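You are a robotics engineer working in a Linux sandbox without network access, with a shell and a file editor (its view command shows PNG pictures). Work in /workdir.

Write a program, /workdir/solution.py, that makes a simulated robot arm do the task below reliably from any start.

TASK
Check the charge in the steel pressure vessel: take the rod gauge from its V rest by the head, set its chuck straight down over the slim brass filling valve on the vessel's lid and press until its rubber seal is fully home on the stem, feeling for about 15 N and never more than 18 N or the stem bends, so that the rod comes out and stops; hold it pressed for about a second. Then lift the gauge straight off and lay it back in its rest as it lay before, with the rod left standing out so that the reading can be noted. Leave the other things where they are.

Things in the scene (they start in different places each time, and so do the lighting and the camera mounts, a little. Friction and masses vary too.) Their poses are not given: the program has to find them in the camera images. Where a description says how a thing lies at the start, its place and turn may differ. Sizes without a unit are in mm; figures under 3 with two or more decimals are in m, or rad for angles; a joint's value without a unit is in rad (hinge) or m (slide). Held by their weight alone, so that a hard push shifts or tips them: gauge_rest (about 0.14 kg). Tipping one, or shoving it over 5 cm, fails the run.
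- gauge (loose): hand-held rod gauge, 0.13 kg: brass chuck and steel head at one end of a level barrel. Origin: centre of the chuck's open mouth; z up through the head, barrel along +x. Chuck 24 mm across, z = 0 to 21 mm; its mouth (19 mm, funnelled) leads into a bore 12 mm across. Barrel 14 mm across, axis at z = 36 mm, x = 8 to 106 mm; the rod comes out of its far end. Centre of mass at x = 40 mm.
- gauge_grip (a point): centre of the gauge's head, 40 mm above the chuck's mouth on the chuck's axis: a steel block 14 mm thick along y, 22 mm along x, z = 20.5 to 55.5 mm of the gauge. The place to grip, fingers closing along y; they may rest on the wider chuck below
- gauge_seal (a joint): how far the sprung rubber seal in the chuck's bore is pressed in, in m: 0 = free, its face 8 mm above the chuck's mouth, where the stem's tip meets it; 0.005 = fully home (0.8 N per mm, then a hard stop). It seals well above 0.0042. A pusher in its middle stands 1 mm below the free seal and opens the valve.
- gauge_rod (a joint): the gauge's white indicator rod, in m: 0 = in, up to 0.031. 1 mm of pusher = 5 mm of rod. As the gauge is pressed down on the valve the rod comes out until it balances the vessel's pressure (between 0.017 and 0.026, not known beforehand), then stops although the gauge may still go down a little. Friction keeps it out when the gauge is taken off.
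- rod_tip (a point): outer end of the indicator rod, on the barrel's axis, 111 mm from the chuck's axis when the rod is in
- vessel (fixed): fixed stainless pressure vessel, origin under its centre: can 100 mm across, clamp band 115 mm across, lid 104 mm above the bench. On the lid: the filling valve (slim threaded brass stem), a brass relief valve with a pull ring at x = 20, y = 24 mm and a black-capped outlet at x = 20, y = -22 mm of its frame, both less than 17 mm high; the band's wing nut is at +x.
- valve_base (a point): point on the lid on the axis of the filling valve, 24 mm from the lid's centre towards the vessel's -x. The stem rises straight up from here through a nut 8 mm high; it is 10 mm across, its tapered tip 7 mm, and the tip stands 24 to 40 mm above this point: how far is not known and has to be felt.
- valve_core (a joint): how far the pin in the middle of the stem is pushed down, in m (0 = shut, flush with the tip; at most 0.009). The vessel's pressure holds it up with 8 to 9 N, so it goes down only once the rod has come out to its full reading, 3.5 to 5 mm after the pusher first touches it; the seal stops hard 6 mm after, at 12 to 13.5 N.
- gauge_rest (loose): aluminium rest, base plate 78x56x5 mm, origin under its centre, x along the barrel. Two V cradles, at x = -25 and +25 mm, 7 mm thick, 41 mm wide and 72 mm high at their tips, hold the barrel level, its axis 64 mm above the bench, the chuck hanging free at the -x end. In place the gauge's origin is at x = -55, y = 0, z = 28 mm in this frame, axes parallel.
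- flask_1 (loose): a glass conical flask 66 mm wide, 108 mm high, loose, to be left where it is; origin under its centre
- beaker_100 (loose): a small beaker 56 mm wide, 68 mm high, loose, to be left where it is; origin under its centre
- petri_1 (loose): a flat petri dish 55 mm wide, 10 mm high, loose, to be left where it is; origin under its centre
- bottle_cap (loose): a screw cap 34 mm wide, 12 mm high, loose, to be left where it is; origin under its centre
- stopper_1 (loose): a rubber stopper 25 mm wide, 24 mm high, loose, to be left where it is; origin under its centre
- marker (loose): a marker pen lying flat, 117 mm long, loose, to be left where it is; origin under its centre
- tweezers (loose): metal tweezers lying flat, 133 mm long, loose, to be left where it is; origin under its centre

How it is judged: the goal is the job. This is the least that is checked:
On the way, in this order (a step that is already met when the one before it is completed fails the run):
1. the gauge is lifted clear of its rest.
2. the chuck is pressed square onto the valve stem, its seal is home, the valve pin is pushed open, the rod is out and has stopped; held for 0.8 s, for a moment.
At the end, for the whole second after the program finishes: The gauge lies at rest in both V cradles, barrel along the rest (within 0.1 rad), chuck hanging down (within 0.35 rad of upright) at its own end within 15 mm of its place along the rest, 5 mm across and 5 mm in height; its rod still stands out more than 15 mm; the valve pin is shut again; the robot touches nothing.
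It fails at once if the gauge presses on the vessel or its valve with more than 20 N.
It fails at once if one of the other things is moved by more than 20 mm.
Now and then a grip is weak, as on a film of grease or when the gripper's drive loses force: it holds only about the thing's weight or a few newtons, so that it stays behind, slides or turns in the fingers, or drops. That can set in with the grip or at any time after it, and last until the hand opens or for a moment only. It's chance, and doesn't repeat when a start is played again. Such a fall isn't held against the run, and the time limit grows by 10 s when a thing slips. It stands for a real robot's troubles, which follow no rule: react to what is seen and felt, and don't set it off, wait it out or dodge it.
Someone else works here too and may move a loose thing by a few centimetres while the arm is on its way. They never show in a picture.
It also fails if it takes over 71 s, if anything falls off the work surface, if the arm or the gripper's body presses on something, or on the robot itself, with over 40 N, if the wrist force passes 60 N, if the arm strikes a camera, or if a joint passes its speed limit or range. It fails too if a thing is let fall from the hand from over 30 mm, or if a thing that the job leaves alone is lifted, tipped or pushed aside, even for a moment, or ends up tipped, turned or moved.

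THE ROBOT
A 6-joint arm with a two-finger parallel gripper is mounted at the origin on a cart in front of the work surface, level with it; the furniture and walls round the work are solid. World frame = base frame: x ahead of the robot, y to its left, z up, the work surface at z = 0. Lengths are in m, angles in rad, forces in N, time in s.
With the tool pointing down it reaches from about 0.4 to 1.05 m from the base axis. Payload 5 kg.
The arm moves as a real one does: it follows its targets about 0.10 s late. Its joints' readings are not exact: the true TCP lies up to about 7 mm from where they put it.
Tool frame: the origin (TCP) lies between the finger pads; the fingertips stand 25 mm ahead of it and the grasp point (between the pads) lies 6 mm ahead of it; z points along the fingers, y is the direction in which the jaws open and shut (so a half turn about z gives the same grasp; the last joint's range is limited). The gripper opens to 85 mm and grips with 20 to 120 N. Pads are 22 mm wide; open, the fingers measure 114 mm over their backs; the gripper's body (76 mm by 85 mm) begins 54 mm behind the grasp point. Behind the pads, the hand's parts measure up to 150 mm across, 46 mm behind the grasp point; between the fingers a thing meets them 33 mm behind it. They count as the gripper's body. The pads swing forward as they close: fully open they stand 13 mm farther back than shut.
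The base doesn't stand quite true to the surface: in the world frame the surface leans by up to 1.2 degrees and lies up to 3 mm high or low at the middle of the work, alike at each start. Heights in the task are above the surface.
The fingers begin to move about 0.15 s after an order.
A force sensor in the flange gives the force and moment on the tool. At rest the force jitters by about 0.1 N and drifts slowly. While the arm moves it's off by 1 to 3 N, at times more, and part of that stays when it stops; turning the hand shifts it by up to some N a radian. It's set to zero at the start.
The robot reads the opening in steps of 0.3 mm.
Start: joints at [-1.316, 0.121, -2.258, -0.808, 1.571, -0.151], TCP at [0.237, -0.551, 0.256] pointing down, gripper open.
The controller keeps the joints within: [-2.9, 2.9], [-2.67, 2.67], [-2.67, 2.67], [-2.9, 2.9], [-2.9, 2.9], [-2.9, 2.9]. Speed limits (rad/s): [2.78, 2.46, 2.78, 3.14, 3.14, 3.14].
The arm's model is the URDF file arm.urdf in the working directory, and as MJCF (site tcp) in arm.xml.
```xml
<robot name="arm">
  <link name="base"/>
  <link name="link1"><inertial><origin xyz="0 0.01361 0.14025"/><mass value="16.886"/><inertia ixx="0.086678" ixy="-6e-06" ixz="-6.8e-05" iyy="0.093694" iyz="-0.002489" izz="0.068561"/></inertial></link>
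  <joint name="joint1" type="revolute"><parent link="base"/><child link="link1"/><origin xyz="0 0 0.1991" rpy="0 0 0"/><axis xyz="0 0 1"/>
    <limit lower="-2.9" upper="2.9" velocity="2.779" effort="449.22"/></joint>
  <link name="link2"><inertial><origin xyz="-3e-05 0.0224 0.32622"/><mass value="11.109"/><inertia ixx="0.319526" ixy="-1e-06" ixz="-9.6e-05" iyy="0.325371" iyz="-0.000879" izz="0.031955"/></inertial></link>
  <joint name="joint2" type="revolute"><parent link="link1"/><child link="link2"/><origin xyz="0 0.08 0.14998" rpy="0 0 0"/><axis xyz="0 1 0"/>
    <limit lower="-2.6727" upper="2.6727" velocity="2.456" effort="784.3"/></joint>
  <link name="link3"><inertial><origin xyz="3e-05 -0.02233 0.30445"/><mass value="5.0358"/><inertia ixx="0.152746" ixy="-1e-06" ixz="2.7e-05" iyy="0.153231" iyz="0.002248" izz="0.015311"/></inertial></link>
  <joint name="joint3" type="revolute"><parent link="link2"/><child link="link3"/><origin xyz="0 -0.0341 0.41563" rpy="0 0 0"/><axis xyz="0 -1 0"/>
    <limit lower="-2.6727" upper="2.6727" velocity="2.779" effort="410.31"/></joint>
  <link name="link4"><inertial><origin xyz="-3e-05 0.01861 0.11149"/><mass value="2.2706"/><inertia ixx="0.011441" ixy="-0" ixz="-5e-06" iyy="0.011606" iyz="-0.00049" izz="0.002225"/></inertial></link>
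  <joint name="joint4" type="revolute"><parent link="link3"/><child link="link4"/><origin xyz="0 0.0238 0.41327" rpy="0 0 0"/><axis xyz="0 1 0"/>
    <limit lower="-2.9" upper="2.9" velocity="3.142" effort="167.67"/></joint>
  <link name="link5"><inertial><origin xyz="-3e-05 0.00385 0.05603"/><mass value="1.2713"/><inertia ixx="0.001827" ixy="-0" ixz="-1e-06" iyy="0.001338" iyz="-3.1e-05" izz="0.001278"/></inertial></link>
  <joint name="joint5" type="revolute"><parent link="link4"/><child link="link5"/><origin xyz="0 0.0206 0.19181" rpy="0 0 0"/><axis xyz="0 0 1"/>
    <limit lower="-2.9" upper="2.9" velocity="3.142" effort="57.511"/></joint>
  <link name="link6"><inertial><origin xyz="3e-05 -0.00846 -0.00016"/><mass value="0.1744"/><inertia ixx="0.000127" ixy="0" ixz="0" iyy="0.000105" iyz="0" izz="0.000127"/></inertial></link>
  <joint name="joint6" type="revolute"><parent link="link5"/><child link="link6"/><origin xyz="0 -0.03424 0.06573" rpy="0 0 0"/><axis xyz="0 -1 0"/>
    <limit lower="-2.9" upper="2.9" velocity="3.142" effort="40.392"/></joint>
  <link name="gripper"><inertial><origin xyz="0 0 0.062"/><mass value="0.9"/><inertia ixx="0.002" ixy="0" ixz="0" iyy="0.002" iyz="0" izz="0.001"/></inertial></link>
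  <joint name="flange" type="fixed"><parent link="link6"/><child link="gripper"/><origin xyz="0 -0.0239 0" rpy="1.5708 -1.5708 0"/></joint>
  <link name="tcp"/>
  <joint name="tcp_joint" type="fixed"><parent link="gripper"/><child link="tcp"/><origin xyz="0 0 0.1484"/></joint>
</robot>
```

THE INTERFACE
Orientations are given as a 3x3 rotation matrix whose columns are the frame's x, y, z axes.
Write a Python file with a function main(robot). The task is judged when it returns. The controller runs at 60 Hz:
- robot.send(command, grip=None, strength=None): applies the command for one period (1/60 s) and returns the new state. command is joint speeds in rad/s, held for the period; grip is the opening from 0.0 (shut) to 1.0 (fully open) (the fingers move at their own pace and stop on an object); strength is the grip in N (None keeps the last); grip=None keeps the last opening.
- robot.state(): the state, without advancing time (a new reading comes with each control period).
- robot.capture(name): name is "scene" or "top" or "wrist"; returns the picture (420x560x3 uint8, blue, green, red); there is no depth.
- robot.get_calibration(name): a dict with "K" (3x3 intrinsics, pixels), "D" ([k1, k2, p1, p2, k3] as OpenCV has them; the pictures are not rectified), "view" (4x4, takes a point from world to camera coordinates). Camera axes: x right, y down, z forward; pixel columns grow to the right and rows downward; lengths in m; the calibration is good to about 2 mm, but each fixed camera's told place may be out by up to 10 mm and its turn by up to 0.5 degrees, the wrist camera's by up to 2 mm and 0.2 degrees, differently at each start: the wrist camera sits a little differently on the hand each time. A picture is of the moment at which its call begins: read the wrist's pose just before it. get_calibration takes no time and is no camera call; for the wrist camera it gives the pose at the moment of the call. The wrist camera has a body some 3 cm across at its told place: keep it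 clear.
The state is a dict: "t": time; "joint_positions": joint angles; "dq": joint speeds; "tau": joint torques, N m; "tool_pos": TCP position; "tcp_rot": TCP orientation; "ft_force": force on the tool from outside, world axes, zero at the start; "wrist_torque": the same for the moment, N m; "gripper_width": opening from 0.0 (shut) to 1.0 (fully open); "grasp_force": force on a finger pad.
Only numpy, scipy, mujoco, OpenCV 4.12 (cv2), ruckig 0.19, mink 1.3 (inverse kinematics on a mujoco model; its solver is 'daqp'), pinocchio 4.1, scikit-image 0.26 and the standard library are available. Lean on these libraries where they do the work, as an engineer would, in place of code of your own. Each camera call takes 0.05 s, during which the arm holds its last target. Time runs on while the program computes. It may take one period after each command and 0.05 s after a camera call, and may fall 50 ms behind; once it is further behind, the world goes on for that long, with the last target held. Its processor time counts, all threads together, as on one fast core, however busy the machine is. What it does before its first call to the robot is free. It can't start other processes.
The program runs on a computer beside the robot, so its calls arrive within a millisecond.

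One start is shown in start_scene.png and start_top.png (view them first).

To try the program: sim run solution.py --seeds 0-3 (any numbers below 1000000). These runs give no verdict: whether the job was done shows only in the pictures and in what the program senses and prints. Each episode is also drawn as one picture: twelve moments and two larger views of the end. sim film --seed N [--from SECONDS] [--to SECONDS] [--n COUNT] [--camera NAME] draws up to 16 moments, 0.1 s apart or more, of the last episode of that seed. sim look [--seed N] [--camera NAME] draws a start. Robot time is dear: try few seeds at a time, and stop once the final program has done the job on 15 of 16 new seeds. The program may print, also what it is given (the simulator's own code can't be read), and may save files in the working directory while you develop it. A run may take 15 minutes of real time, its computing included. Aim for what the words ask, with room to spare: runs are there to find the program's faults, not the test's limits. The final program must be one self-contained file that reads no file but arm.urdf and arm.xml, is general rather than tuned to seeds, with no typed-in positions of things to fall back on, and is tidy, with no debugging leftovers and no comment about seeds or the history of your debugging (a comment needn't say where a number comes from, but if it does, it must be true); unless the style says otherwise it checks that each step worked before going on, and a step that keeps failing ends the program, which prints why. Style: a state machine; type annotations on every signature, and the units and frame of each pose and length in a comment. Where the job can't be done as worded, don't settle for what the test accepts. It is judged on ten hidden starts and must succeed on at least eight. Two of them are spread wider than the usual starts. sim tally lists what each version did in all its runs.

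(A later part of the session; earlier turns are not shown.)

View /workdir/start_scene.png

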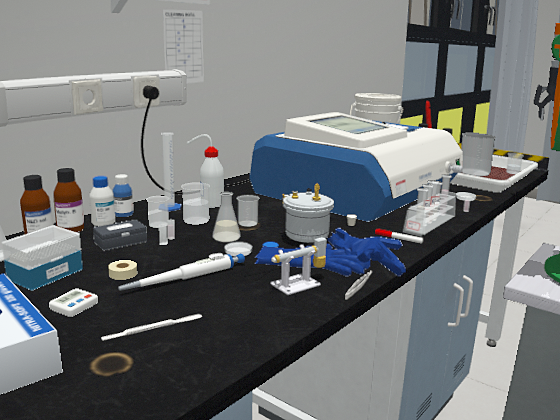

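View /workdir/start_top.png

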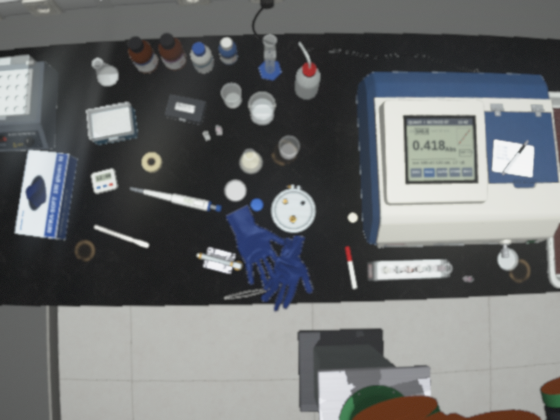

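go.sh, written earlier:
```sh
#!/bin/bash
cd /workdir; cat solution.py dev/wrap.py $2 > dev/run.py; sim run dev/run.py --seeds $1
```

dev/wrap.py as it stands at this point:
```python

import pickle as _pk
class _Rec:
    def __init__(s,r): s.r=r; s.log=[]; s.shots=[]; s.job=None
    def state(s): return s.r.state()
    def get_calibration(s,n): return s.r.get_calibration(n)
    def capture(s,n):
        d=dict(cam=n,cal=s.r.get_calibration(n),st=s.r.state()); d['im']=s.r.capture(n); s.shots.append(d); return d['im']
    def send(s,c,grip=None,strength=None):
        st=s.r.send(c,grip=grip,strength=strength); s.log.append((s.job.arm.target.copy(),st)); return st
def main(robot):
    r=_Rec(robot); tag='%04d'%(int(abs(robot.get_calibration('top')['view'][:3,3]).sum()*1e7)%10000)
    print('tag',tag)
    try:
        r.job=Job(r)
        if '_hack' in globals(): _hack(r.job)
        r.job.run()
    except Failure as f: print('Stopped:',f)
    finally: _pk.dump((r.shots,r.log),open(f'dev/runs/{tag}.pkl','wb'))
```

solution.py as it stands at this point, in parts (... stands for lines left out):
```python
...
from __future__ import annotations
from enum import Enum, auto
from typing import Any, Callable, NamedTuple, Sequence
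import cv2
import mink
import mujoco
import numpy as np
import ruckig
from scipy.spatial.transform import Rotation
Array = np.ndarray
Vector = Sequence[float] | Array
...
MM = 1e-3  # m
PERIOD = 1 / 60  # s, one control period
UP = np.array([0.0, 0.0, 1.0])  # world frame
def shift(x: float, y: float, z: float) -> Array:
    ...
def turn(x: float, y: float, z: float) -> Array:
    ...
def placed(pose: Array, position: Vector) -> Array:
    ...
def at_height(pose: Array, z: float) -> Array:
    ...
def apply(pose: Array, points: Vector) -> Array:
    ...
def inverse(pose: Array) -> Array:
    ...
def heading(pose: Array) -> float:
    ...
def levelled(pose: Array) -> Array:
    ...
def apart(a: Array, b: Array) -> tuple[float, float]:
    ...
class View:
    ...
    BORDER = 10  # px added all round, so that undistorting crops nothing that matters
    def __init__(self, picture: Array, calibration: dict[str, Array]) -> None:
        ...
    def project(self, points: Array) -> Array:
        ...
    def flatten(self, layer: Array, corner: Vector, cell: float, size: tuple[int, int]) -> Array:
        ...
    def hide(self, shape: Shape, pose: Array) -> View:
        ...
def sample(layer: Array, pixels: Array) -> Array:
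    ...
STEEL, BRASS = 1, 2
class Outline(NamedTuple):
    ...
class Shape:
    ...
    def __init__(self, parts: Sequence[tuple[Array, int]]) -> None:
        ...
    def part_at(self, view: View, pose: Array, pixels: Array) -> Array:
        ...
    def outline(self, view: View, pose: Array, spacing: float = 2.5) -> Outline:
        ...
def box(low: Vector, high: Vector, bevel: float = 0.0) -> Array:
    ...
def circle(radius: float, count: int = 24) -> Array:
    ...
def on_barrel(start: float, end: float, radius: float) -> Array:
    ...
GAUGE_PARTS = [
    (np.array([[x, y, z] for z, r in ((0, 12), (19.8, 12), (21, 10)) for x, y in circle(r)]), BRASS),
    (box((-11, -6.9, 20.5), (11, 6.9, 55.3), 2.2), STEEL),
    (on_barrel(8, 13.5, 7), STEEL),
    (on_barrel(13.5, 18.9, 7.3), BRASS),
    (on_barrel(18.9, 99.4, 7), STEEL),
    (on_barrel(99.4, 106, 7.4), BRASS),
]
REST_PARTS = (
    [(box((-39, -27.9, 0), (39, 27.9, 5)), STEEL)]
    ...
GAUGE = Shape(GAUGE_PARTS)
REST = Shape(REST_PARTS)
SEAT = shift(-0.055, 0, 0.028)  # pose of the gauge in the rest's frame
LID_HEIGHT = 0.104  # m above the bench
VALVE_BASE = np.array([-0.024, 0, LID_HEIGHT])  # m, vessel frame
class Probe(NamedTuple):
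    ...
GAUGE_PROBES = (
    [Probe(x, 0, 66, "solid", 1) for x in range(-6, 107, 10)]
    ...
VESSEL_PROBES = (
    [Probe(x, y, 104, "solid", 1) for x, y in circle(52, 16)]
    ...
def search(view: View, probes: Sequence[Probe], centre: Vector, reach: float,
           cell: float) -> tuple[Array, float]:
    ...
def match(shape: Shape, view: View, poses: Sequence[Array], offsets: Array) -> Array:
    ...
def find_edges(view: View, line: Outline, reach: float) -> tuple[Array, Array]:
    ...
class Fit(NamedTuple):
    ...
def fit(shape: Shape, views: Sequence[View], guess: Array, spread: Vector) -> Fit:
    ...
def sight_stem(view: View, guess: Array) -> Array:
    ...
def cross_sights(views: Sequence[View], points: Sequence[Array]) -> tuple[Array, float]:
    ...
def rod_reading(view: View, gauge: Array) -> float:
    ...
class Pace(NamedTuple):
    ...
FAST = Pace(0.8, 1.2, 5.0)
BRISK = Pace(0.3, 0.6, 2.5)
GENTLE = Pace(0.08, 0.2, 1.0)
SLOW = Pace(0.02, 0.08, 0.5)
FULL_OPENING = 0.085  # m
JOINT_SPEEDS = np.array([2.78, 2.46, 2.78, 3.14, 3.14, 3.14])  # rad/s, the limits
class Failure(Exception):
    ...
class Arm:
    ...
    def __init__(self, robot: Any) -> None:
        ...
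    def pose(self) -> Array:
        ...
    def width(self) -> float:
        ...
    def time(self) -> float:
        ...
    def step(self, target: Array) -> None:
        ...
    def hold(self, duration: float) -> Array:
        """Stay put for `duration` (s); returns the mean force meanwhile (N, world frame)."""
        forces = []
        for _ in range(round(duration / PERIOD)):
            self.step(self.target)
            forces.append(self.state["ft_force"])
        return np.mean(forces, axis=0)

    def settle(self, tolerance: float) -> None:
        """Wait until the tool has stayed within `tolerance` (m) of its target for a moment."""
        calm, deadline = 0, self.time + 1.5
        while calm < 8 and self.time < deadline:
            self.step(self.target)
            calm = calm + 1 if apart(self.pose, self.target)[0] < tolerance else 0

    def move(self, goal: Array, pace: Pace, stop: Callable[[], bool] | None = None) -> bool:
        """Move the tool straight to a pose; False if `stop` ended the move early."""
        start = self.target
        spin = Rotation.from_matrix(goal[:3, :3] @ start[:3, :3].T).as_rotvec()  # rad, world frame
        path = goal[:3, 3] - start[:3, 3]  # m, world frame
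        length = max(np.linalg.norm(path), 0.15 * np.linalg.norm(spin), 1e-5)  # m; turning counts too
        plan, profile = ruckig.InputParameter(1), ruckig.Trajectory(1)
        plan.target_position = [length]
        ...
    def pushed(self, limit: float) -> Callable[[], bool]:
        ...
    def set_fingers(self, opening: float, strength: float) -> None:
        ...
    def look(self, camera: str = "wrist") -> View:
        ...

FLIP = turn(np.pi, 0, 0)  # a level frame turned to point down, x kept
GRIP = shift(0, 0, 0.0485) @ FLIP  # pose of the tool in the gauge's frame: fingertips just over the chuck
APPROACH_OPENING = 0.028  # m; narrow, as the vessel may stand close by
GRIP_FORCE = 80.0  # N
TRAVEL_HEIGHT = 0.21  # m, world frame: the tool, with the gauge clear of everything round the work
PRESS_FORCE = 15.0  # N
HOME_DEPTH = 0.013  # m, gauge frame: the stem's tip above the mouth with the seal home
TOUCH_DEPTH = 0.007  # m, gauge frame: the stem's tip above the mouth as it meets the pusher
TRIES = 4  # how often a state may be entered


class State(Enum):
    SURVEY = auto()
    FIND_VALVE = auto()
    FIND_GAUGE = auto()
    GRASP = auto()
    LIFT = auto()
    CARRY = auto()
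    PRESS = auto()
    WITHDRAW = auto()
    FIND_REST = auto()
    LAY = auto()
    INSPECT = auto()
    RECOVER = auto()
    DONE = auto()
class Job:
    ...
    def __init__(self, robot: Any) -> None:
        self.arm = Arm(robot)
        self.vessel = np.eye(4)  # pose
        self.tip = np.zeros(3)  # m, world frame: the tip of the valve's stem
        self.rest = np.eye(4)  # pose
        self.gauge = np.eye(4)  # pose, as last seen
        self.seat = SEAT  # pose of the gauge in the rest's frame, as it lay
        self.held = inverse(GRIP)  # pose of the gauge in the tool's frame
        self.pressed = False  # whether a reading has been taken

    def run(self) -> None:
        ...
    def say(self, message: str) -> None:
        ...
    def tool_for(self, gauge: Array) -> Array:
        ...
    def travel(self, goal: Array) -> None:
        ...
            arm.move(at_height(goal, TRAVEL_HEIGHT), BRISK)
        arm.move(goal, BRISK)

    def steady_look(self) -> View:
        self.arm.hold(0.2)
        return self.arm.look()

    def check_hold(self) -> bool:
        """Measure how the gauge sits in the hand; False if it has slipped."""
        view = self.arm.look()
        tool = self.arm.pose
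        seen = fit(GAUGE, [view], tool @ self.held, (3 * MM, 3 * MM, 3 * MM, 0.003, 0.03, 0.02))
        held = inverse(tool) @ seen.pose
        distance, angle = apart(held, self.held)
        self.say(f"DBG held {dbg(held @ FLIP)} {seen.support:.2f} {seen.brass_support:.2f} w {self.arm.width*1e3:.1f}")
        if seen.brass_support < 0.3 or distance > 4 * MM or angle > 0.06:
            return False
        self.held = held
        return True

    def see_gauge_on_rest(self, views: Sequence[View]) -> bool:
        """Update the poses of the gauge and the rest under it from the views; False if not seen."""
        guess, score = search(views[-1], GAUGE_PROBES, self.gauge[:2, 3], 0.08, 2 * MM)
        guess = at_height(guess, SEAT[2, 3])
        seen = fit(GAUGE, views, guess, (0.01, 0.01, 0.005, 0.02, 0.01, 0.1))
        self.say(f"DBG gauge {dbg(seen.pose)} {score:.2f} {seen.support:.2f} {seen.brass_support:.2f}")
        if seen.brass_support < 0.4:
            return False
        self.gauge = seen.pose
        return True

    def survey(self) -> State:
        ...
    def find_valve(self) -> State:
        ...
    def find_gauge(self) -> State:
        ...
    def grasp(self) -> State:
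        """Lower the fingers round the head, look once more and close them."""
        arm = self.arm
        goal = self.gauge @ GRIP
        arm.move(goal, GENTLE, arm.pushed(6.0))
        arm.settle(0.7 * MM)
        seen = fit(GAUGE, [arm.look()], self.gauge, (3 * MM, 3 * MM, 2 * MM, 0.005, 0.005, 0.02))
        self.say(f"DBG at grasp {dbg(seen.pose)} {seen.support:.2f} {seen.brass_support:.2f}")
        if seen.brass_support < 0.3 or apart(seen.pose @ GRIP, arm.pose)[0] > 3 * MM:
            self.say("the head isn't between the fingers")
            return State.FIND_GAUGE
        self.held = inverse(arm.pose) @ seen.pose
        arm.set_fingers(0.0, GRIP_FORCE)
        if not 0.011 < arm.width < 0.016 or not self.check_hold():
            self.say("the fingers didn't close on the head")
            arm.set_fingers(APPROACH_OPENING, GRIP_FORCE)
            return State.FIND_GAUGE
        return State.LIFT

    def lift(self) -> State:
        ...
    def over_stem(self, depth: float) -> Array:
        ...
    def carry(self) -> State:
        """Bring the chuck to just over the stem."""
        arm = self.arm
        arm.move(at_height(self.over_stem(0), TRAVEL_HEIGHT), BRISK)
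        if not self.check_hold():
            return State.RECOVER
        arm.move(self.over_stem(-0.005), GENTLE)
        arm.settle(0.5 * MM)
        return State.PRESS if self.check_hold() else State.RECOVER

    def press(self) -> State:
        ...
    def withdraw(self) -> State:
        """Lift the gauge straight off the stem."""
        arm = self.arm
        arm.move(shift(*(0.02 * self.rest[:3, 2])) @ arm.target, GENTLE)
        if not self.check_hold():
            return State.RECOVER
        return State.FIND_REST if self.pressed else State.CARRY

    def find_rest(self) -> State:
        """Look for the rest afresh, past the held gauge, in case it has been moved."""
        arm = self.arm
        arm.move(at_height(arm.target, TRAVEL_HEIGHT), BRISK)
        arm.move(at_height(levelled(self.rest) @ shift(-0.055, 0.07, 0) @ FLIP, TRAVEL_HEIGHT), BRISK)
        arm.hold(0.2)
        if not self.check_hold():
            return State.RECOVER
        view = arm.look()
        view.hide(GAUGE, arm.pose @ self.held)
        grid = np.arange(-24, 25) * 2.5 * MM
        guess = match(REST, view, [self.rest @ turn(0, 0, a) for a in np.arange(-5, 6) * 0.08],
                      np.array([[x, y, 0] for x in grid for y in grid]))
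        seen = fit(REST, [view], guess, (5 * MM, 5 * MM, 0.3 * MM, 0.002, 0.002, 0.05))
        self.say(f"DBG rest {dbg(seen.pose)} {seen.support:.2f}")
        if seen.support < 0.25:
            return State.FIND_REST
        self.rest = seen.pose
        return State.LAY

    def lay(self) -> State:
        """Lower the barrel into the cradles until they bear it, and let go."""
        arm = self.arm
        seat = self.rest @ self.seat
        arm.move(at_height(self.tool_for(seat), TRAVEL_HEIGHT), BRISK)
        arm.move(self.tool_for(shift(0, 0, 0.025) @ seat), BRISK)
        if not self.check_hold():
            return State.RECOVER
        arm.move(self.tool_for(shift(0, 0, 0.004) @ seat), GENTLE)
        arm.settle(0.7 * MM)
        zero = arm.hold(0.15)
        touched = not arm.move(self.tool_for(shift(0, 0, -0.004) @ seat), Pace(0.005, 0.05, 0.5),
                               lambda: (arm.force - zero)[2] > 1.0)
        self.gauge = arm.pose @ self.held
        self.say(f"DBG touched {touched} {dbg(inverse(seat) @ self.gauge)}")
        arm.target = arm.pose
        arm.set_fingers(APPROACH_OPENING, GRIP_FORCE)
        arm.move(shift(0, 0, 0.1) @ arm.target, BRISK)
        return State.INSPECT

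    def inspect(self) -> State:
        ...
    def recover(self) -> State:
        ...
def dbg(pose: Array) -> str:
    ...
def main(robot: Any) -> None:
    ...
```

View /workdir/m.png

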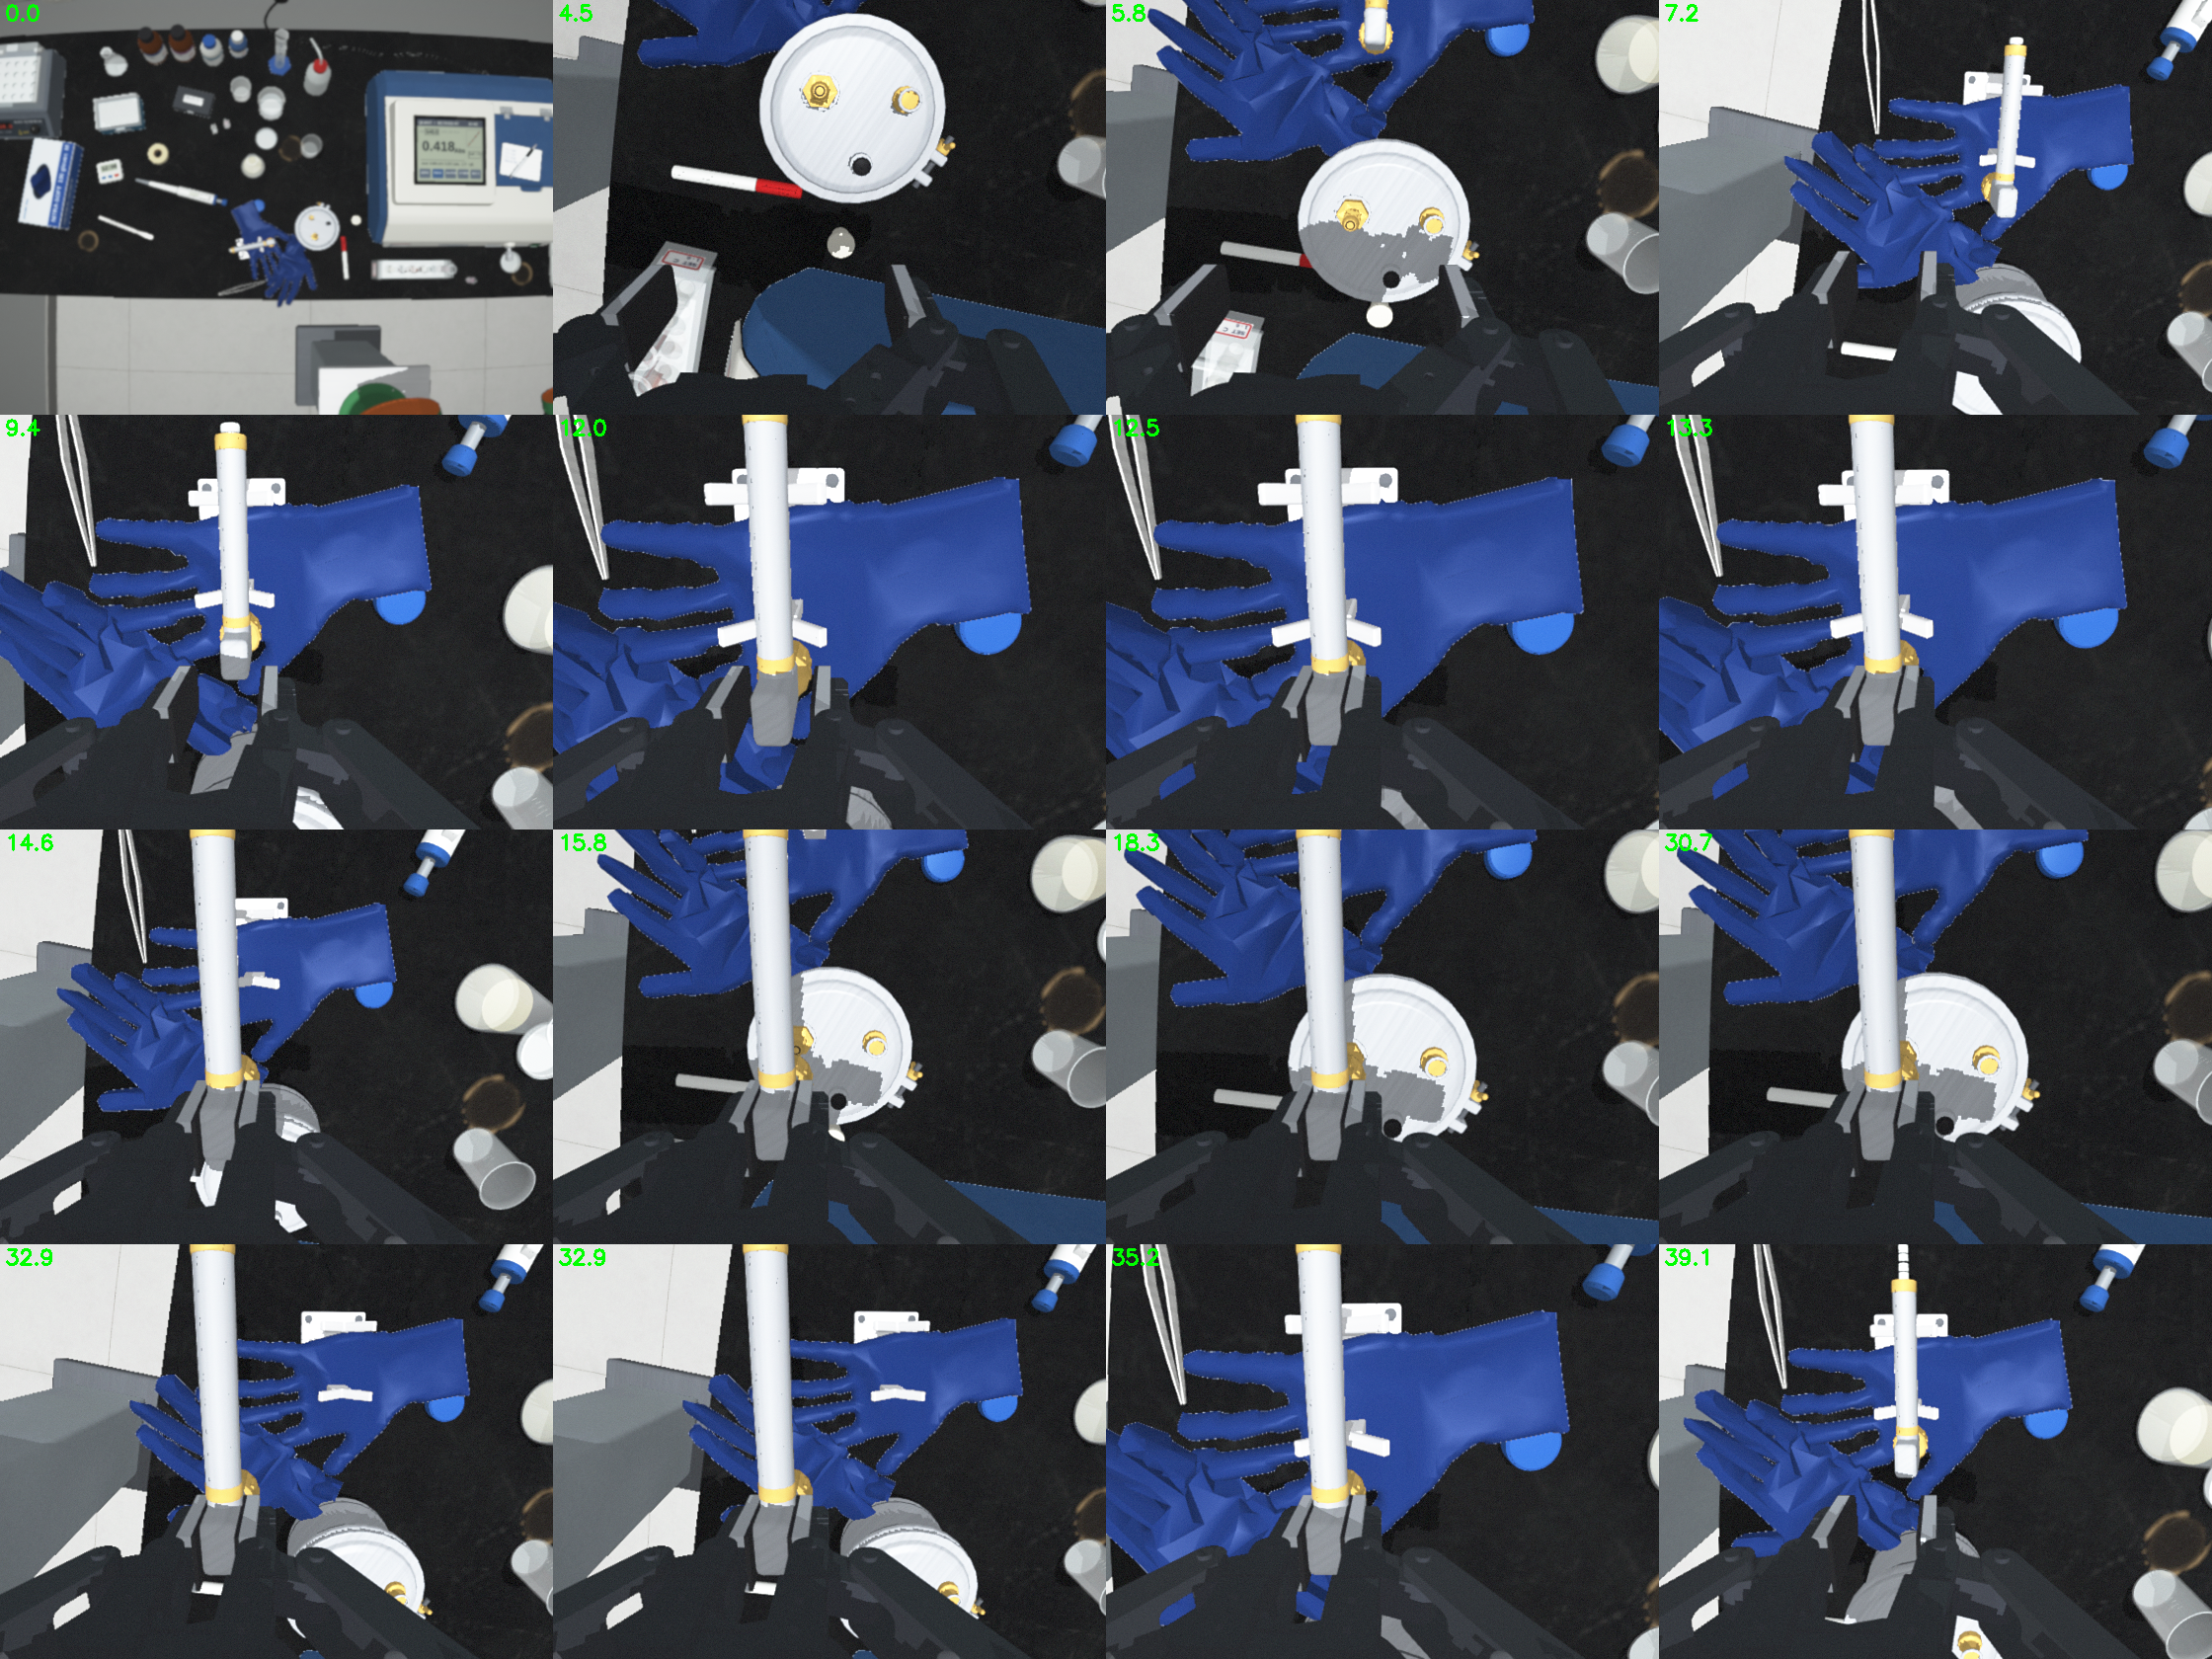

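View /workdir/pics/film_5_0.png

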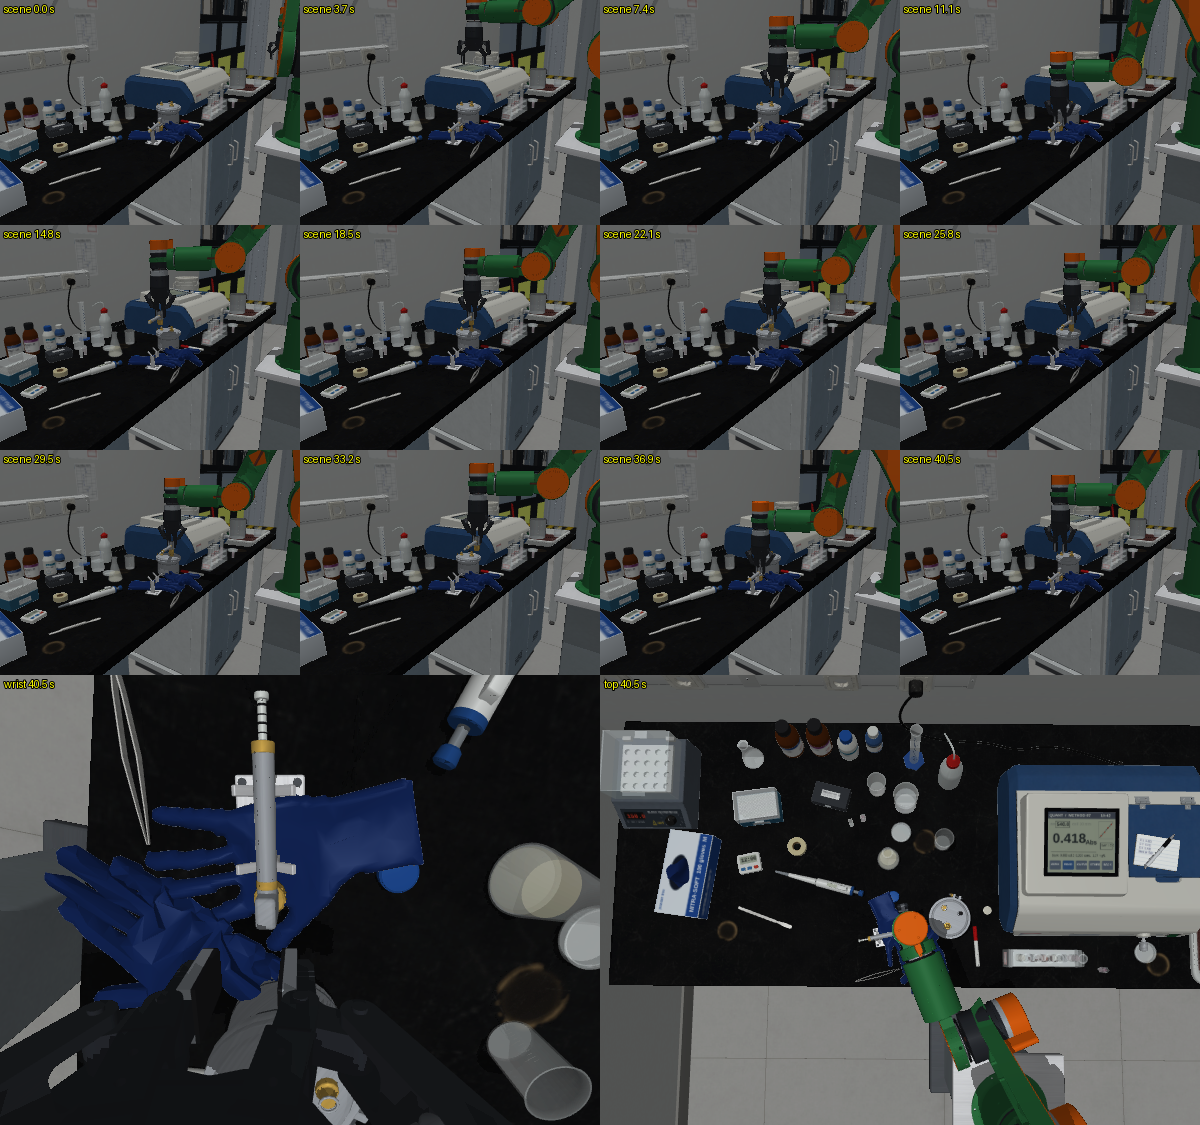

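```bash
cd /workdir; cat > dev/fz.py <<'E'
import sys,pickle,numpy as np,cv2
ims=[]
for tag in sys.argv[1:]:
    sh,log=pickle.load(open(f'dev/runs/{tag}.pkl','rb'))
    t=np.array([s['t'] for _,s in log]); z=np.array([s['tool_pos'][2] for _,s in log])*1e3; F=np.array([s['ft_force'] for _,s in log])
    k=np.argmax(np.convolve(F[:,2],np.ones(20),'same')); i=k
    while z[i]<z[k]+9: i-=1
    j=k
    while j<len(z)-1 and z[j]<z[k]+9: j+=1
    F0=F[i-10:i+10].mean(0); G=F-F0
    im=np.full((400,1000,3),255,np.uint8)
    for f in range(-4,21,1): cv2.line(im,(0,int(330-f*16)),(1000,int(330-f*16)),(150,150,150) if f%5==0 else (235,235,235))
    for m in range(12): cv2.line(im,(m*40,0),(m*40,400),(220,220,220))
    for m in range(13): cv2.line(im,(500+m*40,0),(500+m*40,400),(220,220,220))
    for n in range(i,j):
        cv2.circle(im,(int((z[k]+9-z[n])*40),int(330-G[n,2]*16)),1,(0,0,255) if n<=k else (255,0,0),-1)
        for c,col in ((0,(0,160,0)),(1,(200,100,0)),(2,(0,0,255))): cv2.circle(im,(int(500+(t[n]-t[i])*40),int(330-G[n,c]*16)),1,col,-1)
    cv2.putText(im,tag,(5,20),0,.6,(0,0,0),1); ims.append(im)
ims+=[ims[0]*0]*(len(ims)%2)
cv2.imwrite('m.png',np.vstack([np.hstack(ims[i:i+2]) for i in range(0,len(ims),2)]))
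E
python dev/fz.py 7796 4638
```

View /workdir/m.png

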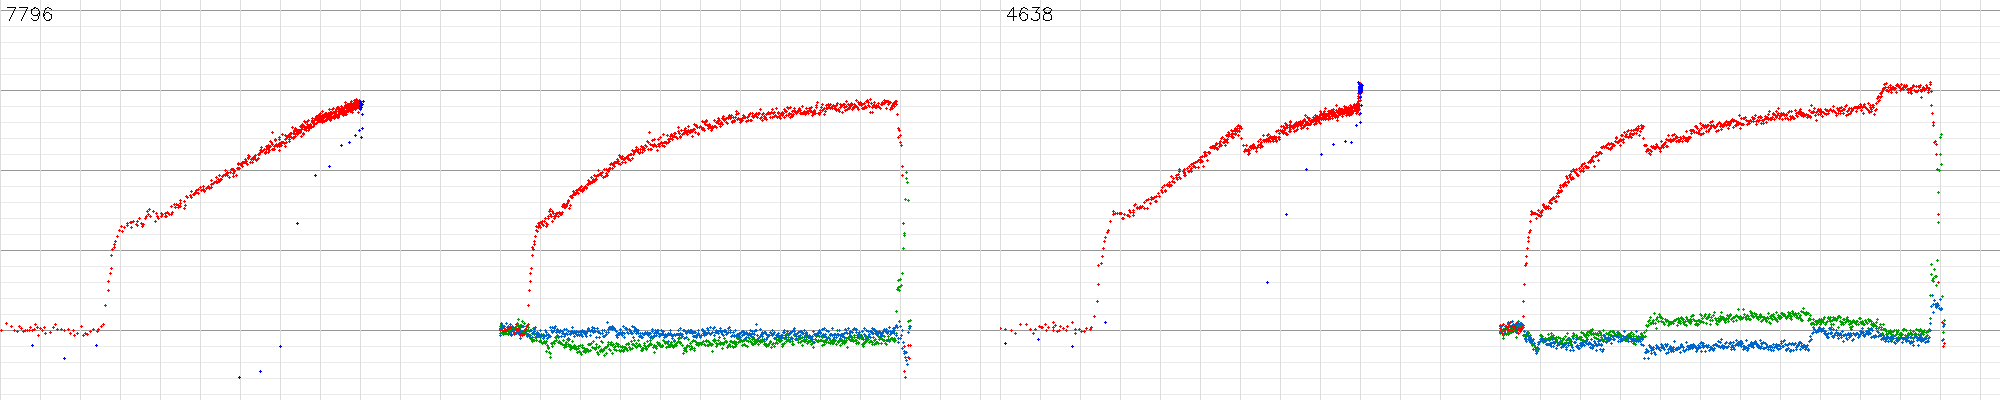

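```bash
cd /workdir; python - <<'E'
s=open('solution.py').read()
def rep(a,b,new):
    global s
    i=s.index(a); j=s.index(b,i); s=s[:i]+new+s[j:]
rep("    def settle(","    def move(",'''    def settle(self, tolerance: float) -> None:
        """Nudge the target until the tool stays within `tolerance` (m) of where it was sent."""
        goal, calm, deadline = self.target[:3, 3], 0, self.time + 1.5
        self.hold(0.15)
        while calm < 8 and self.time < deadline:
            error = goal - self.pose[:3, 3]  # m, world frame
            self.step(shift(*(2.5 * PERIOD * error)) @ self.target)
            calm = calm + 1 if np.linalg.norm(error) < tolerance else 0

''')
rep("    def check_hold(","    def see_gauge_on_rest(",'''    def check_hold(self) -> bool:
        """See that the gauge still sits in the hand as it did."""
        view = self.arm.look()
        tool = self.arm.pose
        seen = fit(GAUGE, [view], tool @ self.held, (3 * MM, 3 * MM, 3 * MM, 0.001, 0.03, 0.01))
        held = inverse(tool) @ seen.pose
        distance, angle = apart(held, self.held)
        self.say(f"DBG held {dbg(held @ FLIP)} {seen.support:.2f} {seen.brass_support:.2f} w {self.arm.width*1e3:.1f} g {self.arm.state['grasp_force']:.0f}")
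        return seen.brass_support > 0.3 and distance < 1.5 * MM and angle < 0.03

''')
s=s.replace('''        self.held = inverse(arm.pose) @ seen.pose
        arm.set_fingers(0.0, GRIP_FORCE)
        if not 0.011 < arm.width < 0.016 or not self.check_hold():
''','''        guess = placed(inverse(GRIP), (inverse(arm.pose) @ seen.pose)[:3, 3])  # the pads square it up
        arm.set_fingers(0.0, GRIP_FORCE)
        seen = fit(GAUGE, [arm.look()], arm.pose @ guess, (3 * MM, 3 * MM, 1 * MM, 0.0003, 0.003, 0.01))
        self.held = inverse(arm.pose) @ seen.pose
        self.say(f"DBG gripped {dbg(self.held @ FLIP)} {seen.support:.2f} {seen.brass_support:.2f}")
        if not 0.011 < arm.width < 0.016 or seen.brass_support < 0.3:
''')
rep("        arm.move(self.over_stem(-0.005), GENTLE)","    def find_rest(",'''        arm.move(self.over_stem(-0.004), GENTLE)
        arm.settle(0.5 * MM)
        return State.PRESS if self.check_hold() else State.RECOVER

    def depth(self) -> float:
        """How far the stem's tip is inside the chuck (m)."""
        return float(apply(inverse(self.arm.pose @ self.held), self.tip)[2])

    def slide(self, speed: float) -> float:
        """Go down the stem at `speed` (m/s) for one period, and return the push along it (N).

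        While the chuck is free it is kept on the stem's axis; in contact it gives way sideways.
        """
        arm, axis = self.arm, self.rest[:3, 2]  # world frame: up the stem
        force = arm.force - self.tare
        push = force @ axis
        side = force - push * axis  # N, world frame
        velocity = 0.6 * MM * side * max(1 - 0.3 / (np.linalg.norm(side) + 1e-6), 0)  # m/s, world frame
        if np.linalg.norm(force) < 1.0:
            error = self.over_stem(self.depth())[:3, 3] - arm.pose[:3, 3]  # m, world frame
            velocity += 2.5 * error
        arm.step(shift(*(PERIOD * (velocity - speed * axis))) @ arm.target)
        return float(push)

    def press(self) -> State:
        """Feel down the stem until the seal meets its hard stop, and hold the set force there."""
        arm = self.arm
        self.tare = arm.hold(0.25)
        trace: list[tuple[float, float]] = []  # depth (m) and push (N)
        push, home, steady, deadline = 0.0, False, 0.0, arm.time + 16.0
        while steady < HOLD_TIME:
            depth = self.depth()
            if arm.time > deadline or depth > HOME_DEPTH + 7 * MM or (push > 4 and depth < TOUCH_DEPTH - 3 * MM):
                self.say(f"the chuck didn't seat: {push:.1f} N with the stem {depth / MM:.1f} mm in")
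                return State.WITHDRAW
            if push > 3 and not self.tip_felt:
                self.say(f"DBG touch at {depth*1e3:.2f}")
                self.tip, self.tip_felt = self.tip + (TOUCH_DEPTH - depth) * self.rest[:3, 2], True
                continue
            trace.append((depth, push))
            if not home and depth > HOME_DEPTH - 1 * MM and push > 11:
                earlier = [f for d, f in trace if 0.2 * MM < depth - d < 0.5 * MM]
                home = bool(earlier) and push > np.mean(earlier) + 1.3
                if home: self.say(f"DBG home {depth*1e3:.2f} {push:.1f} from {np.mean(earlier):.1f}")
            if home:
                speed = np.clip(0.2 * MM * (PRESS_FORCE - push), -2 * MM, 0.4 * MM)
            elif self.tip_felt and depth > HOME_DEPTH - 0.7 * MM:
                speed = np.clip(0.5 * MM * (PRESS_FORCE + 1.5 - push), -2 * MM, 0.45 * MM)
            else:
                speed = np.clip(0.45 * MM * (PRESS_FORCE + 0.5 - push), -2 * MM, 4.5 * MM)
            push = self.slide(speed)
            steady = steady + PERIOD if home and abs(push - PRESS_FORCE) < 1.3 else 0.0
        self.say(f"DBG depth {np.round(apply(inverse(arm.pose @ self.held), self.tip)*1e3,2)} force {np.round(arm.force-self.tare,2)} max {max(f for d,f in trace):.1f}")
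        self.pressed = self.check_hold()
        return State.WITHDRAW

    def withdraw(self) -> State:
        """Lift the gauge straight off the stem."""
        arm = self.arm
        start = arm.time
        while self.depth() > -1 * MM and arm.time < start + 5.0:
            self.slide(-min(15 * MM * (arm.time - start), 12 * MM))
        arm.move(self.over_stem(-0.008), GENTLE)
        if not self.check_hold():
            return State.RECOVER
        return State.FIND_REST if self.pressed else State.CARRY

''')
s=s.replace("        self.rest = np.eye(4)  # pose\n","        self.tip_felt = False  # whether the tip's height has been corrected by touch\n        self.tare = np.zeros(3)  # N, world frame: the force reading with the chuck free over the stem\n        self.rest = np.eye(4)  # pose\n")
s=s.replace("HOME_DEPTH = 0.013","HOLD_TIME = 1.1  # s\nHOME_DEPTH = 0.013")
s=s.replace("        arm.move(shift(0, 0, 0.1) @ arm.target, BRISK)\n        return State.INSPECT","        arm.move(shift(0, 0, 0.05) @ arm.target, BRISK)\n        arm.move(at_height(arm.target @ shift(0.03, -0.04, 0), TRAVEL_HEIGHT), BRISK)\n        return State.INSPECT")
open('solution.py','w').write(s)
E
dev/go.sh 2-5
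```

```text
seed 2: ran (41.13 s, 0.33 s of it while the program computed)
  peaks (forces smoothed over 0.04 s; joint_speed as a share of its limit): {'wrist_N': 13.45, 'joint_speed': 0.63}
  printed:
    tag 0672
      0.0 s  SURVEY
      0.0 s  DBG [617.4, 179.8, 0.0, 0.0, 0.0, -30.0] 0.87 [434.4, 296.8, 0.0, 0.0, 0.0, 75.0] 0.98
      3.0 s  FIND_VALVE
      5.8 s  DBG tip [587.9 191.6 133.1] miss 0.22 off [ 0.8  0.3 29.1] 0.99
      5.8 s  FIND_GAUGE
      7.7 s  DBG gauge [422.5, 289.2, 22.7, -0.2, 0.5, 71.8] 0.96 0.77 0.96
      9.9 s  DBG gauge [421.7, 289.7, 23.1, 0.6, 0.3, 71.7] 1.00 0.70 0.88
      9.9 s  DBG rest [438.3, 340.7, -5.5, 0.6, 0.7, 71.6] 0.67 rel [-54.0, -0.1, 27.9, 0.0, -0.4, 0.0]
      9.9 s  GRASP
     11.9 s  DBG at grasp [421.6, 289.6, 23.3, 0.8, 0.4, 71.6] 0.63 0.81
     12.4 s  DBG gripped [0.5, 0.3, 47.7, 0.0, -0.1, 0.1] 0.49 0.61
     12.4 s  LIFT
     13.2 s  DBG held [-0.0, 0.5, 46.8, 0.0, -1.3, -0.1] 0.53 0.63 w 12.9 g 78
     14.5 s  DBG held [-0.1, 0.5, 46.8, 0.0, -1.3, -0.1] 0.69 0.58 w 12.9 g 78
     14.5 s  CARRY
     16.0 s  DBG held [-0.1, 0.5, 46.8, 0.0, -1.4, -0.1] 0.64 0.59 w 12.9 g 78
     17.8 s  DBG held [-0.0, 0.5, 46.9, 0.0, -1.2, -0.1] 0.62 0.60 w 12.9 g 78
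     17.8 s  PRESS
     20.6 s  DBG touch at 7.53
     25.4 s  DBG home 13.52 14.0 from 12.7
     26.5 s  DBG depth [ 0.06  0.44 13.59] force [ 0.22  0.24 14.68] max 14.9
     26.5 s  DBG held [-0.0, 0.6, 46.8, 0.0, -1.2, -0.1] 0.61 0.59 w 12.9 g 80
     26.5 s  WITHDRAW
     28.9 s  DBG held [-0.0, 0.5, 46.9, 0.0, -1.2, -0.1] 0.61 0.59 w 12.9 g 78
     28.9 s  FIND_REST
     31.5 s  DBG held [-0.0, 0.4, 46.9, 0.0, -1.2, -0.1] 0.53 0.60 w 12.9 g 78
     31.5 s  DBG rest [438.1, 340.7, -5.5, 0.6, 0.7, 71.6] 0.72
     31.5 s  LAY
     33.8 s  DBG held [-0.0, 0.5, 46.9, 0.0, -1.2, -0.1] 0.63 0.60 w 12.9 g 78
     37.1 s  DBG touched True [0.2, -0.3, 0.3, -0.1, -0.0, 0.0]
     39.5 s  INSPECT
     39.7 s  DBG gauge [422.2, 289.7, 22.4, 0.3, 0.2, 71.6] 1.00 0.71 0.95
     39.7 s  DBG final [0.3, -0.7, -0.7, -0.3, -0.5, 0.0] rod 22.0
seed 3: ran (41.47 s, 0.33 s of it while the program computed)
  peaks (forces smoothed over 0.04 s; joint_speed as a share of its limit): {'wrist_N': 14.8, 'joint_speed': 0.74}
  printed:
    tag 7358
      0.0 s  SURVEY
      0.0 s  DBG [534.1, 345.6, 0.0, 0.0, 0.0, 20.0] 0.89 [567.1, 75.6, 0.0, 0.0, 0.0, 75.0] 0.95
      3.2 s  FIND_VALVE
      6.0 s  DBG tip [507.7 345.2 133.1] miss 0.35 off [ 0.3 -4.2 29.1] 0.98
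      6.0 s  FIND_GAUGE
      7.9 s  DBG gauge [561.1, 84.0, 23.7, 0.3, 0.4, 72.3] 0.96 0.41 0.63
     10.1 s  DBG gauge [560.9, 83.6, 23.6, 0.8, 0.6, 76.5] 0.93 0.57 0.94
     10.1 s  DBG rest [573.6, 139.5, -5.3, 1.0, 0.4, 76.6] 0.97 rel [-57.5, -0.1, 28.5, -0.2, 0.2, -0.1]
     10.1 s  GRASP
     12.1 s  DBG at grasp [561.3, 83.4, 24.3, 1.0, 0.8, 76.6] 0.55 0.89
     12.6 s  DBG gripped [0.2, 0.2, 47.2, 0.0, -0.1, 0.1] 0.42 0.60
     12.6 s  LIFT
     13.5 s  DBG held [-0.2, 0.3, 46.7, 0.0, -0.9, 0.0] 0.46 0.65 w 12.9 g 78
     14.8 s  DBG held [-0.2, 0.3, 46.7, 0.0, -0.8, 0.0] 0.67 0.63 w 12.9 g 78
     14.8 s  CARRY
     16.4 s  DBG held [-0.1, 0.3, 46.9, 0.0, -0.7, 0.0] 0.58 0.58 w 12.9 g 78
     18.2 s  DBG held [-0.1, 0.3, 46.9, 0.0, -0.6, 0.0] 0.53 0.59 w 12.9 g 78
     18.2 s  PRESS
     21.0 s  DBG touch at 7.12
     25.7 s  DBG home 13.46 13.8 from 12.4
     26.8 s  DBG depth [-0.32  0.13 13.53] force [-1.000e-02 -7.800e-01  1.525e+01] max 15.2
     26.8 s  DBG held [-0.0, 0.3, 47.0, 0.0, -0.5, 0.1] 0.53 0.59 w 12.9 g 80
     26.8 s  WITHDRAW
     29.2 s  DBG held [-0.0, 0.3, 47.0, 0.0, -0.5, 0.1] 0.54 0.61 w 12.9 g 79
     29.2 s  FIND_REST
     31.7 s  DBG held [-0.2, 0.3, 46.6, 0.0, -1.0, 0.0] 0.79 0.64 w 12.9 g 79
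     31.8 s  DBG rest [572.5, 139.9, -5.3, 1.0, 0.4, 76.5] 0.97
     31.8 s  LAY
     34.1 s  DBG held [-0.2, 0.3, 46.7, 0.0, -0.9, 0.1] 0.61 0.64 w 12.9 g 79
     37.4 s  DBG touched True [0.1, -0.5, 1.3, -0.1, -0.0, 0.0]
     39.9 s  INSPECT
     40.1 s  DBG gauge [560.2, 84.0, 23.5, 0.0, 0.3, 76.3] 0.97 0.60 0.98
     40.1 s  DBG final [0.1, -0.6, 0.5, -1.0, -0.1, -0.2] rod 23.8
seed 4: ran (43.23 s, 0.2 s of it while the program computed)
  peaks (forces smoothed over 0.04 s; joint_speed as a share of its limit): {'wrist_N': 40.88, 'joint_speed': 0.67}
  printed:
    tag 6858
      0.0 s  SURVEY
      0.0 s  DBG [544.5, 151.8, 0.0, 0.0, 0.0, -20.0] 0.86 [472.5, 304.8, 0.0, 0.0, 0.0, 75.0] 0.98
      2.9 s  FIND_VALVE
      5.8 s  DBG tip [528.  155.2 135.3] miss 0.42 off [-2.7 -8.  31.3] 0.97
      5.8 s  FIND_GAUGE
      7.5 s  DBG gauge [475.0, 299.1, 20.3, 0.5, 0.4, 77.4] 0.96 0.79 0.85
      9.7 s  DBG gauge [474.6, 299.0, 20.8, 0.9, 0.5, 77.3] 0.96 0.78 0.85
      9.7 s  DBG rest [486.1, 352.1, -7.9, 0.9, 0.7, 77.4] 0.56 rel [-54.6, 0.0, 28.0, 0.0, -0.2, -0.0]
      9.7 s  GRASP
     11.8 s  DBG at grasp [474.8, 299.0, 21.4, 1.0, 0.6, 77.3] 0.75 0.81
     12.3 s  DBG gripped [-0.4, 0.7, 46.3, -0.0, 0.2, -0.7] 0.54 0.53
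     12.3 s  LIFT
     13.2 s  DBG held [-1.6, 0.3, 48.9, 0.0, -0.6, -0.5] 0.62 0.58 w 12.9 g 83
     13.2 s  the gauge stayed behind or turned: setting it down to grip it anew
     14.2 s  FIND_GAUGE
     16.6 s  DBG gauge [477.1, 296.8, 20.3, 0.5, 0.4, 80.1] 0.96 0.81 0.86
     18.9 s  DBG gauge [476.8, 296.7, 20.8, 0.9, 0.4, 80.1] 0.97 0.79 0.89
     18.9 s  DBG rest [485.9, 351.9, -8.0, 0.9, 0.7, 80.1] 0.56 rel [-56.2, -0.1, 28.1, -0.1, -0.3, -0.0]
     18.9 s  GRASP
     21.0 s  DBG at grasp [476.9, 296.7, 21.4, 1.1, 0.5, 80.1] 0.77 0.82
     21.5 s  DBG gripped [-0.3, 0.8, 46.2, -0.0, 0.2, -0.9] 0.51 0.51
     21.5 s  LIFT
     22.3 s  DBG held [1.5, 0.3, 48.2, 0.0, 3.3, -0.2] 0.63 0.63 w 12.9 g 79
     22.3 s  the gauge stayed behind or turned: setting it down to grip it anew
     23.4 s  FIND_GAUGE
     25.9 s  DBG gauge [477.5, 295.5, 20.3, 0.3, 0.4, 81.3] 0.96 0.81 0.88
     28.1 s  DBG gauge [477.2, 295.4, 20.7, 0.7, 0.4, 81.3] 0.97 0.79 0.87
     28.1 s  DBG rest [485.3, 351.8, -8.0, 0.9, 0.7, 81.3] 0.55 rel [-57.4, -0.1, 28.0, -0.2, -0.3, -0.0]
     28.1 s  GRASP
     30.2 s  DBG at grasp [477.4, 295.3, 21.4, 0.8, 0.6, 81.3] 0.76 0.81
     30.7 s  DBG gripped [0.1, 0.6, 46.6, 0.0, 0.2, -0.1] 0.58 0.57
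     30.7 s  LIFT
     31.6 s  DBG held [1.2, 0.3, 47.9, 0.0, 2.2, 0.3] 0.62 0.60 w 12.9 g 79
     31.6 s  the gauge stayed behind or turned: setting it down to grip it anew
     32.7 s  FIND_GAUGE
     35.1 s  DBG gauge [478.1, 294.4, 20.4, -0.2, 0.4, 82.0] 0.96 0.82 0.89
     37.4 s  DBG gauge [477.8, 294.4, 20.5, 0.4, 0.3, 82.0] 0.97 0.79 0.86
     37.4 s  DBG rest [485.1, 352.1, -8.1, 0.9, 0.7, 82.0] 0.58 rel [-58.5, -0.4, 27.9, -0.5, -0.3, -0.0]
     37.4 s  GRASP
     39.4 s  DBG at grasp [478.0, 294.3, 21.3, 0.5, 0.5, 82.0] 0.77 0.85
     39.9 s  DBG gripped [0.9, 0.7, 46.3, -0.0, 0.2, -0.6] 0.56 0.52
     39.9 s  LIFT
     40.8 s  DBG held [2.1, 0.3, 47.7, 0.0, 2.4, -0.1] 0.64 0.62 w 12.9 g 81
     40.8 s  the gauge stayed behind or turned: setting it down to grip it anew
    Stopped: step FIND_GAUGE was tried 4 times
seed 5: ran (41.83 s, 0.32 s of it while the program computed)
  peaks (forces smoothed over 0.04 s; joint_speed as a share of its limit): {'wrist_N': 13.9, 'joint_speed': 0.82}
  printed:
    tag 8575
      0.0 s  SURVEY
      0.0 s  DBG [460.9, 504.8, 0.0, 0.0, 0.0, -10.0] 0.87 [505.9, 255.8, 0.0, 0.0, 0.0, 70.0] 0.95
      3.3 s  FIND_VALVE
      6.2 s  DBG tip [434.  508.3 136.3] miss 0.28 off [-1.8 -5.2 32.3] 0.99
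      6.2 s  FIND_GAUGE
      7.9 s  DBG gauge [504.2, 255.6, 21.3, -0.2, 0.6, 71.3] 0.96 0.84 0.92
     10.2 s  DBG gauge [503.4, 255.9, 21.7, 0.7, 0.6, 71.2] 0.92 0.83 0.87
     10.2 s  DBG rest [519.8, 305.1, -7.2, 0.8, 0.6, 71.2] 0.41 rel [-52.1, 0.0, 28.4, -0.0, 0.0, 0.0]
     10.2 s  GRASP
     12.3 s  DBG at grasp [503.5, 255.9, 22.2, 1.0, 0.8, 71.2] 0.77 0.73
     12.8 s  DBG gripped [0.6, 0.7, 47.3, 0.0, -0.1, -0.1] 0.65 0.55
     12.8 s  LIFT
     13.6 s  DBG held [0.1, 0.9, 46.6, 0.0, -1.0, -0.3] 0.67 0.58 w 12.9 g 79
     14.9 s  DBG held [0.1, 0.8, 46.8, 0.0, -0.9, -0.2] 0.77 0.60 w 12.9 g 79
     14.9 s  CARRY
     16.6 s  DBG held [0.3, 0.8, 47.0, 0.0, -0.6, -0.2] 0.63 0.57 w 12.9 g 79
     18.4 s  DBG held [0.3, 0.7, 47.1, 0.0, -0.5, -0.2] 0.58 0.57 w 12.9 g 79
     18.4 s  PRESS
     20.9 s  DBG touch at 6.07
     26.1 s  DBG home 13.48 14.1 from 12.8
     27.2 s  DBG depth [-0.31  0.12 13.48] force [ 0.26 -0.22 15.04] max 15.2
     27.2 s  DBG held [0.4, 0.8, 47.1, 0.0, -0.4, -0.2] 0.58 0.58 w 12.9 g 81
     27.2 s  WITHDRAW
     29.6 s  DBG held [0.3, 0.8, 47.1, 0.0, -0.5, -0.2] 0.58 0.57 w 12.9 g 79
     29.6 s  FIND_REST
     32.0 s  DBG held [0.1, 0.8, 46.7, 0.0, -1.0, -0.2] 0.77 0.60 w 12.9 g 79
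     32.0 s  DBG rest [519.4, 305.0, -7.2, 0.8, 0.6, 71.2] 0.32
     32.0 s  LAY
     34.3 s  DBG held [0.2, 0.8, 46.8, 0.0, -0.8, -0.2] 0.69 0.59 w 12.9 g 79
     37.8 s  DBG touched True [0.4, -0.5, 0.9, -0.1, -0.0, 0.0]
     40.2 s  INSPECT
     40.4 s  DBG gauge [506.4, 254.7, 20.9, -0.1, 0.3, 73.5] 1.00 0.83 0.93
     40.4 s  DBG final [0.0, -3.5, -0.4, -0.9, -0.3, 2.3] rod 24.5
seed 2 drawn, picture: /workdir/pics/film_9_2.png
seed 3 drawn, picture: /workdir/pics/film_9_3.png
seed 4 drawn, picture: /workdir/pics/film_9_4.png
seed 5 drawn, picture: /workdir/pics/film_9_5.png
4 run
```

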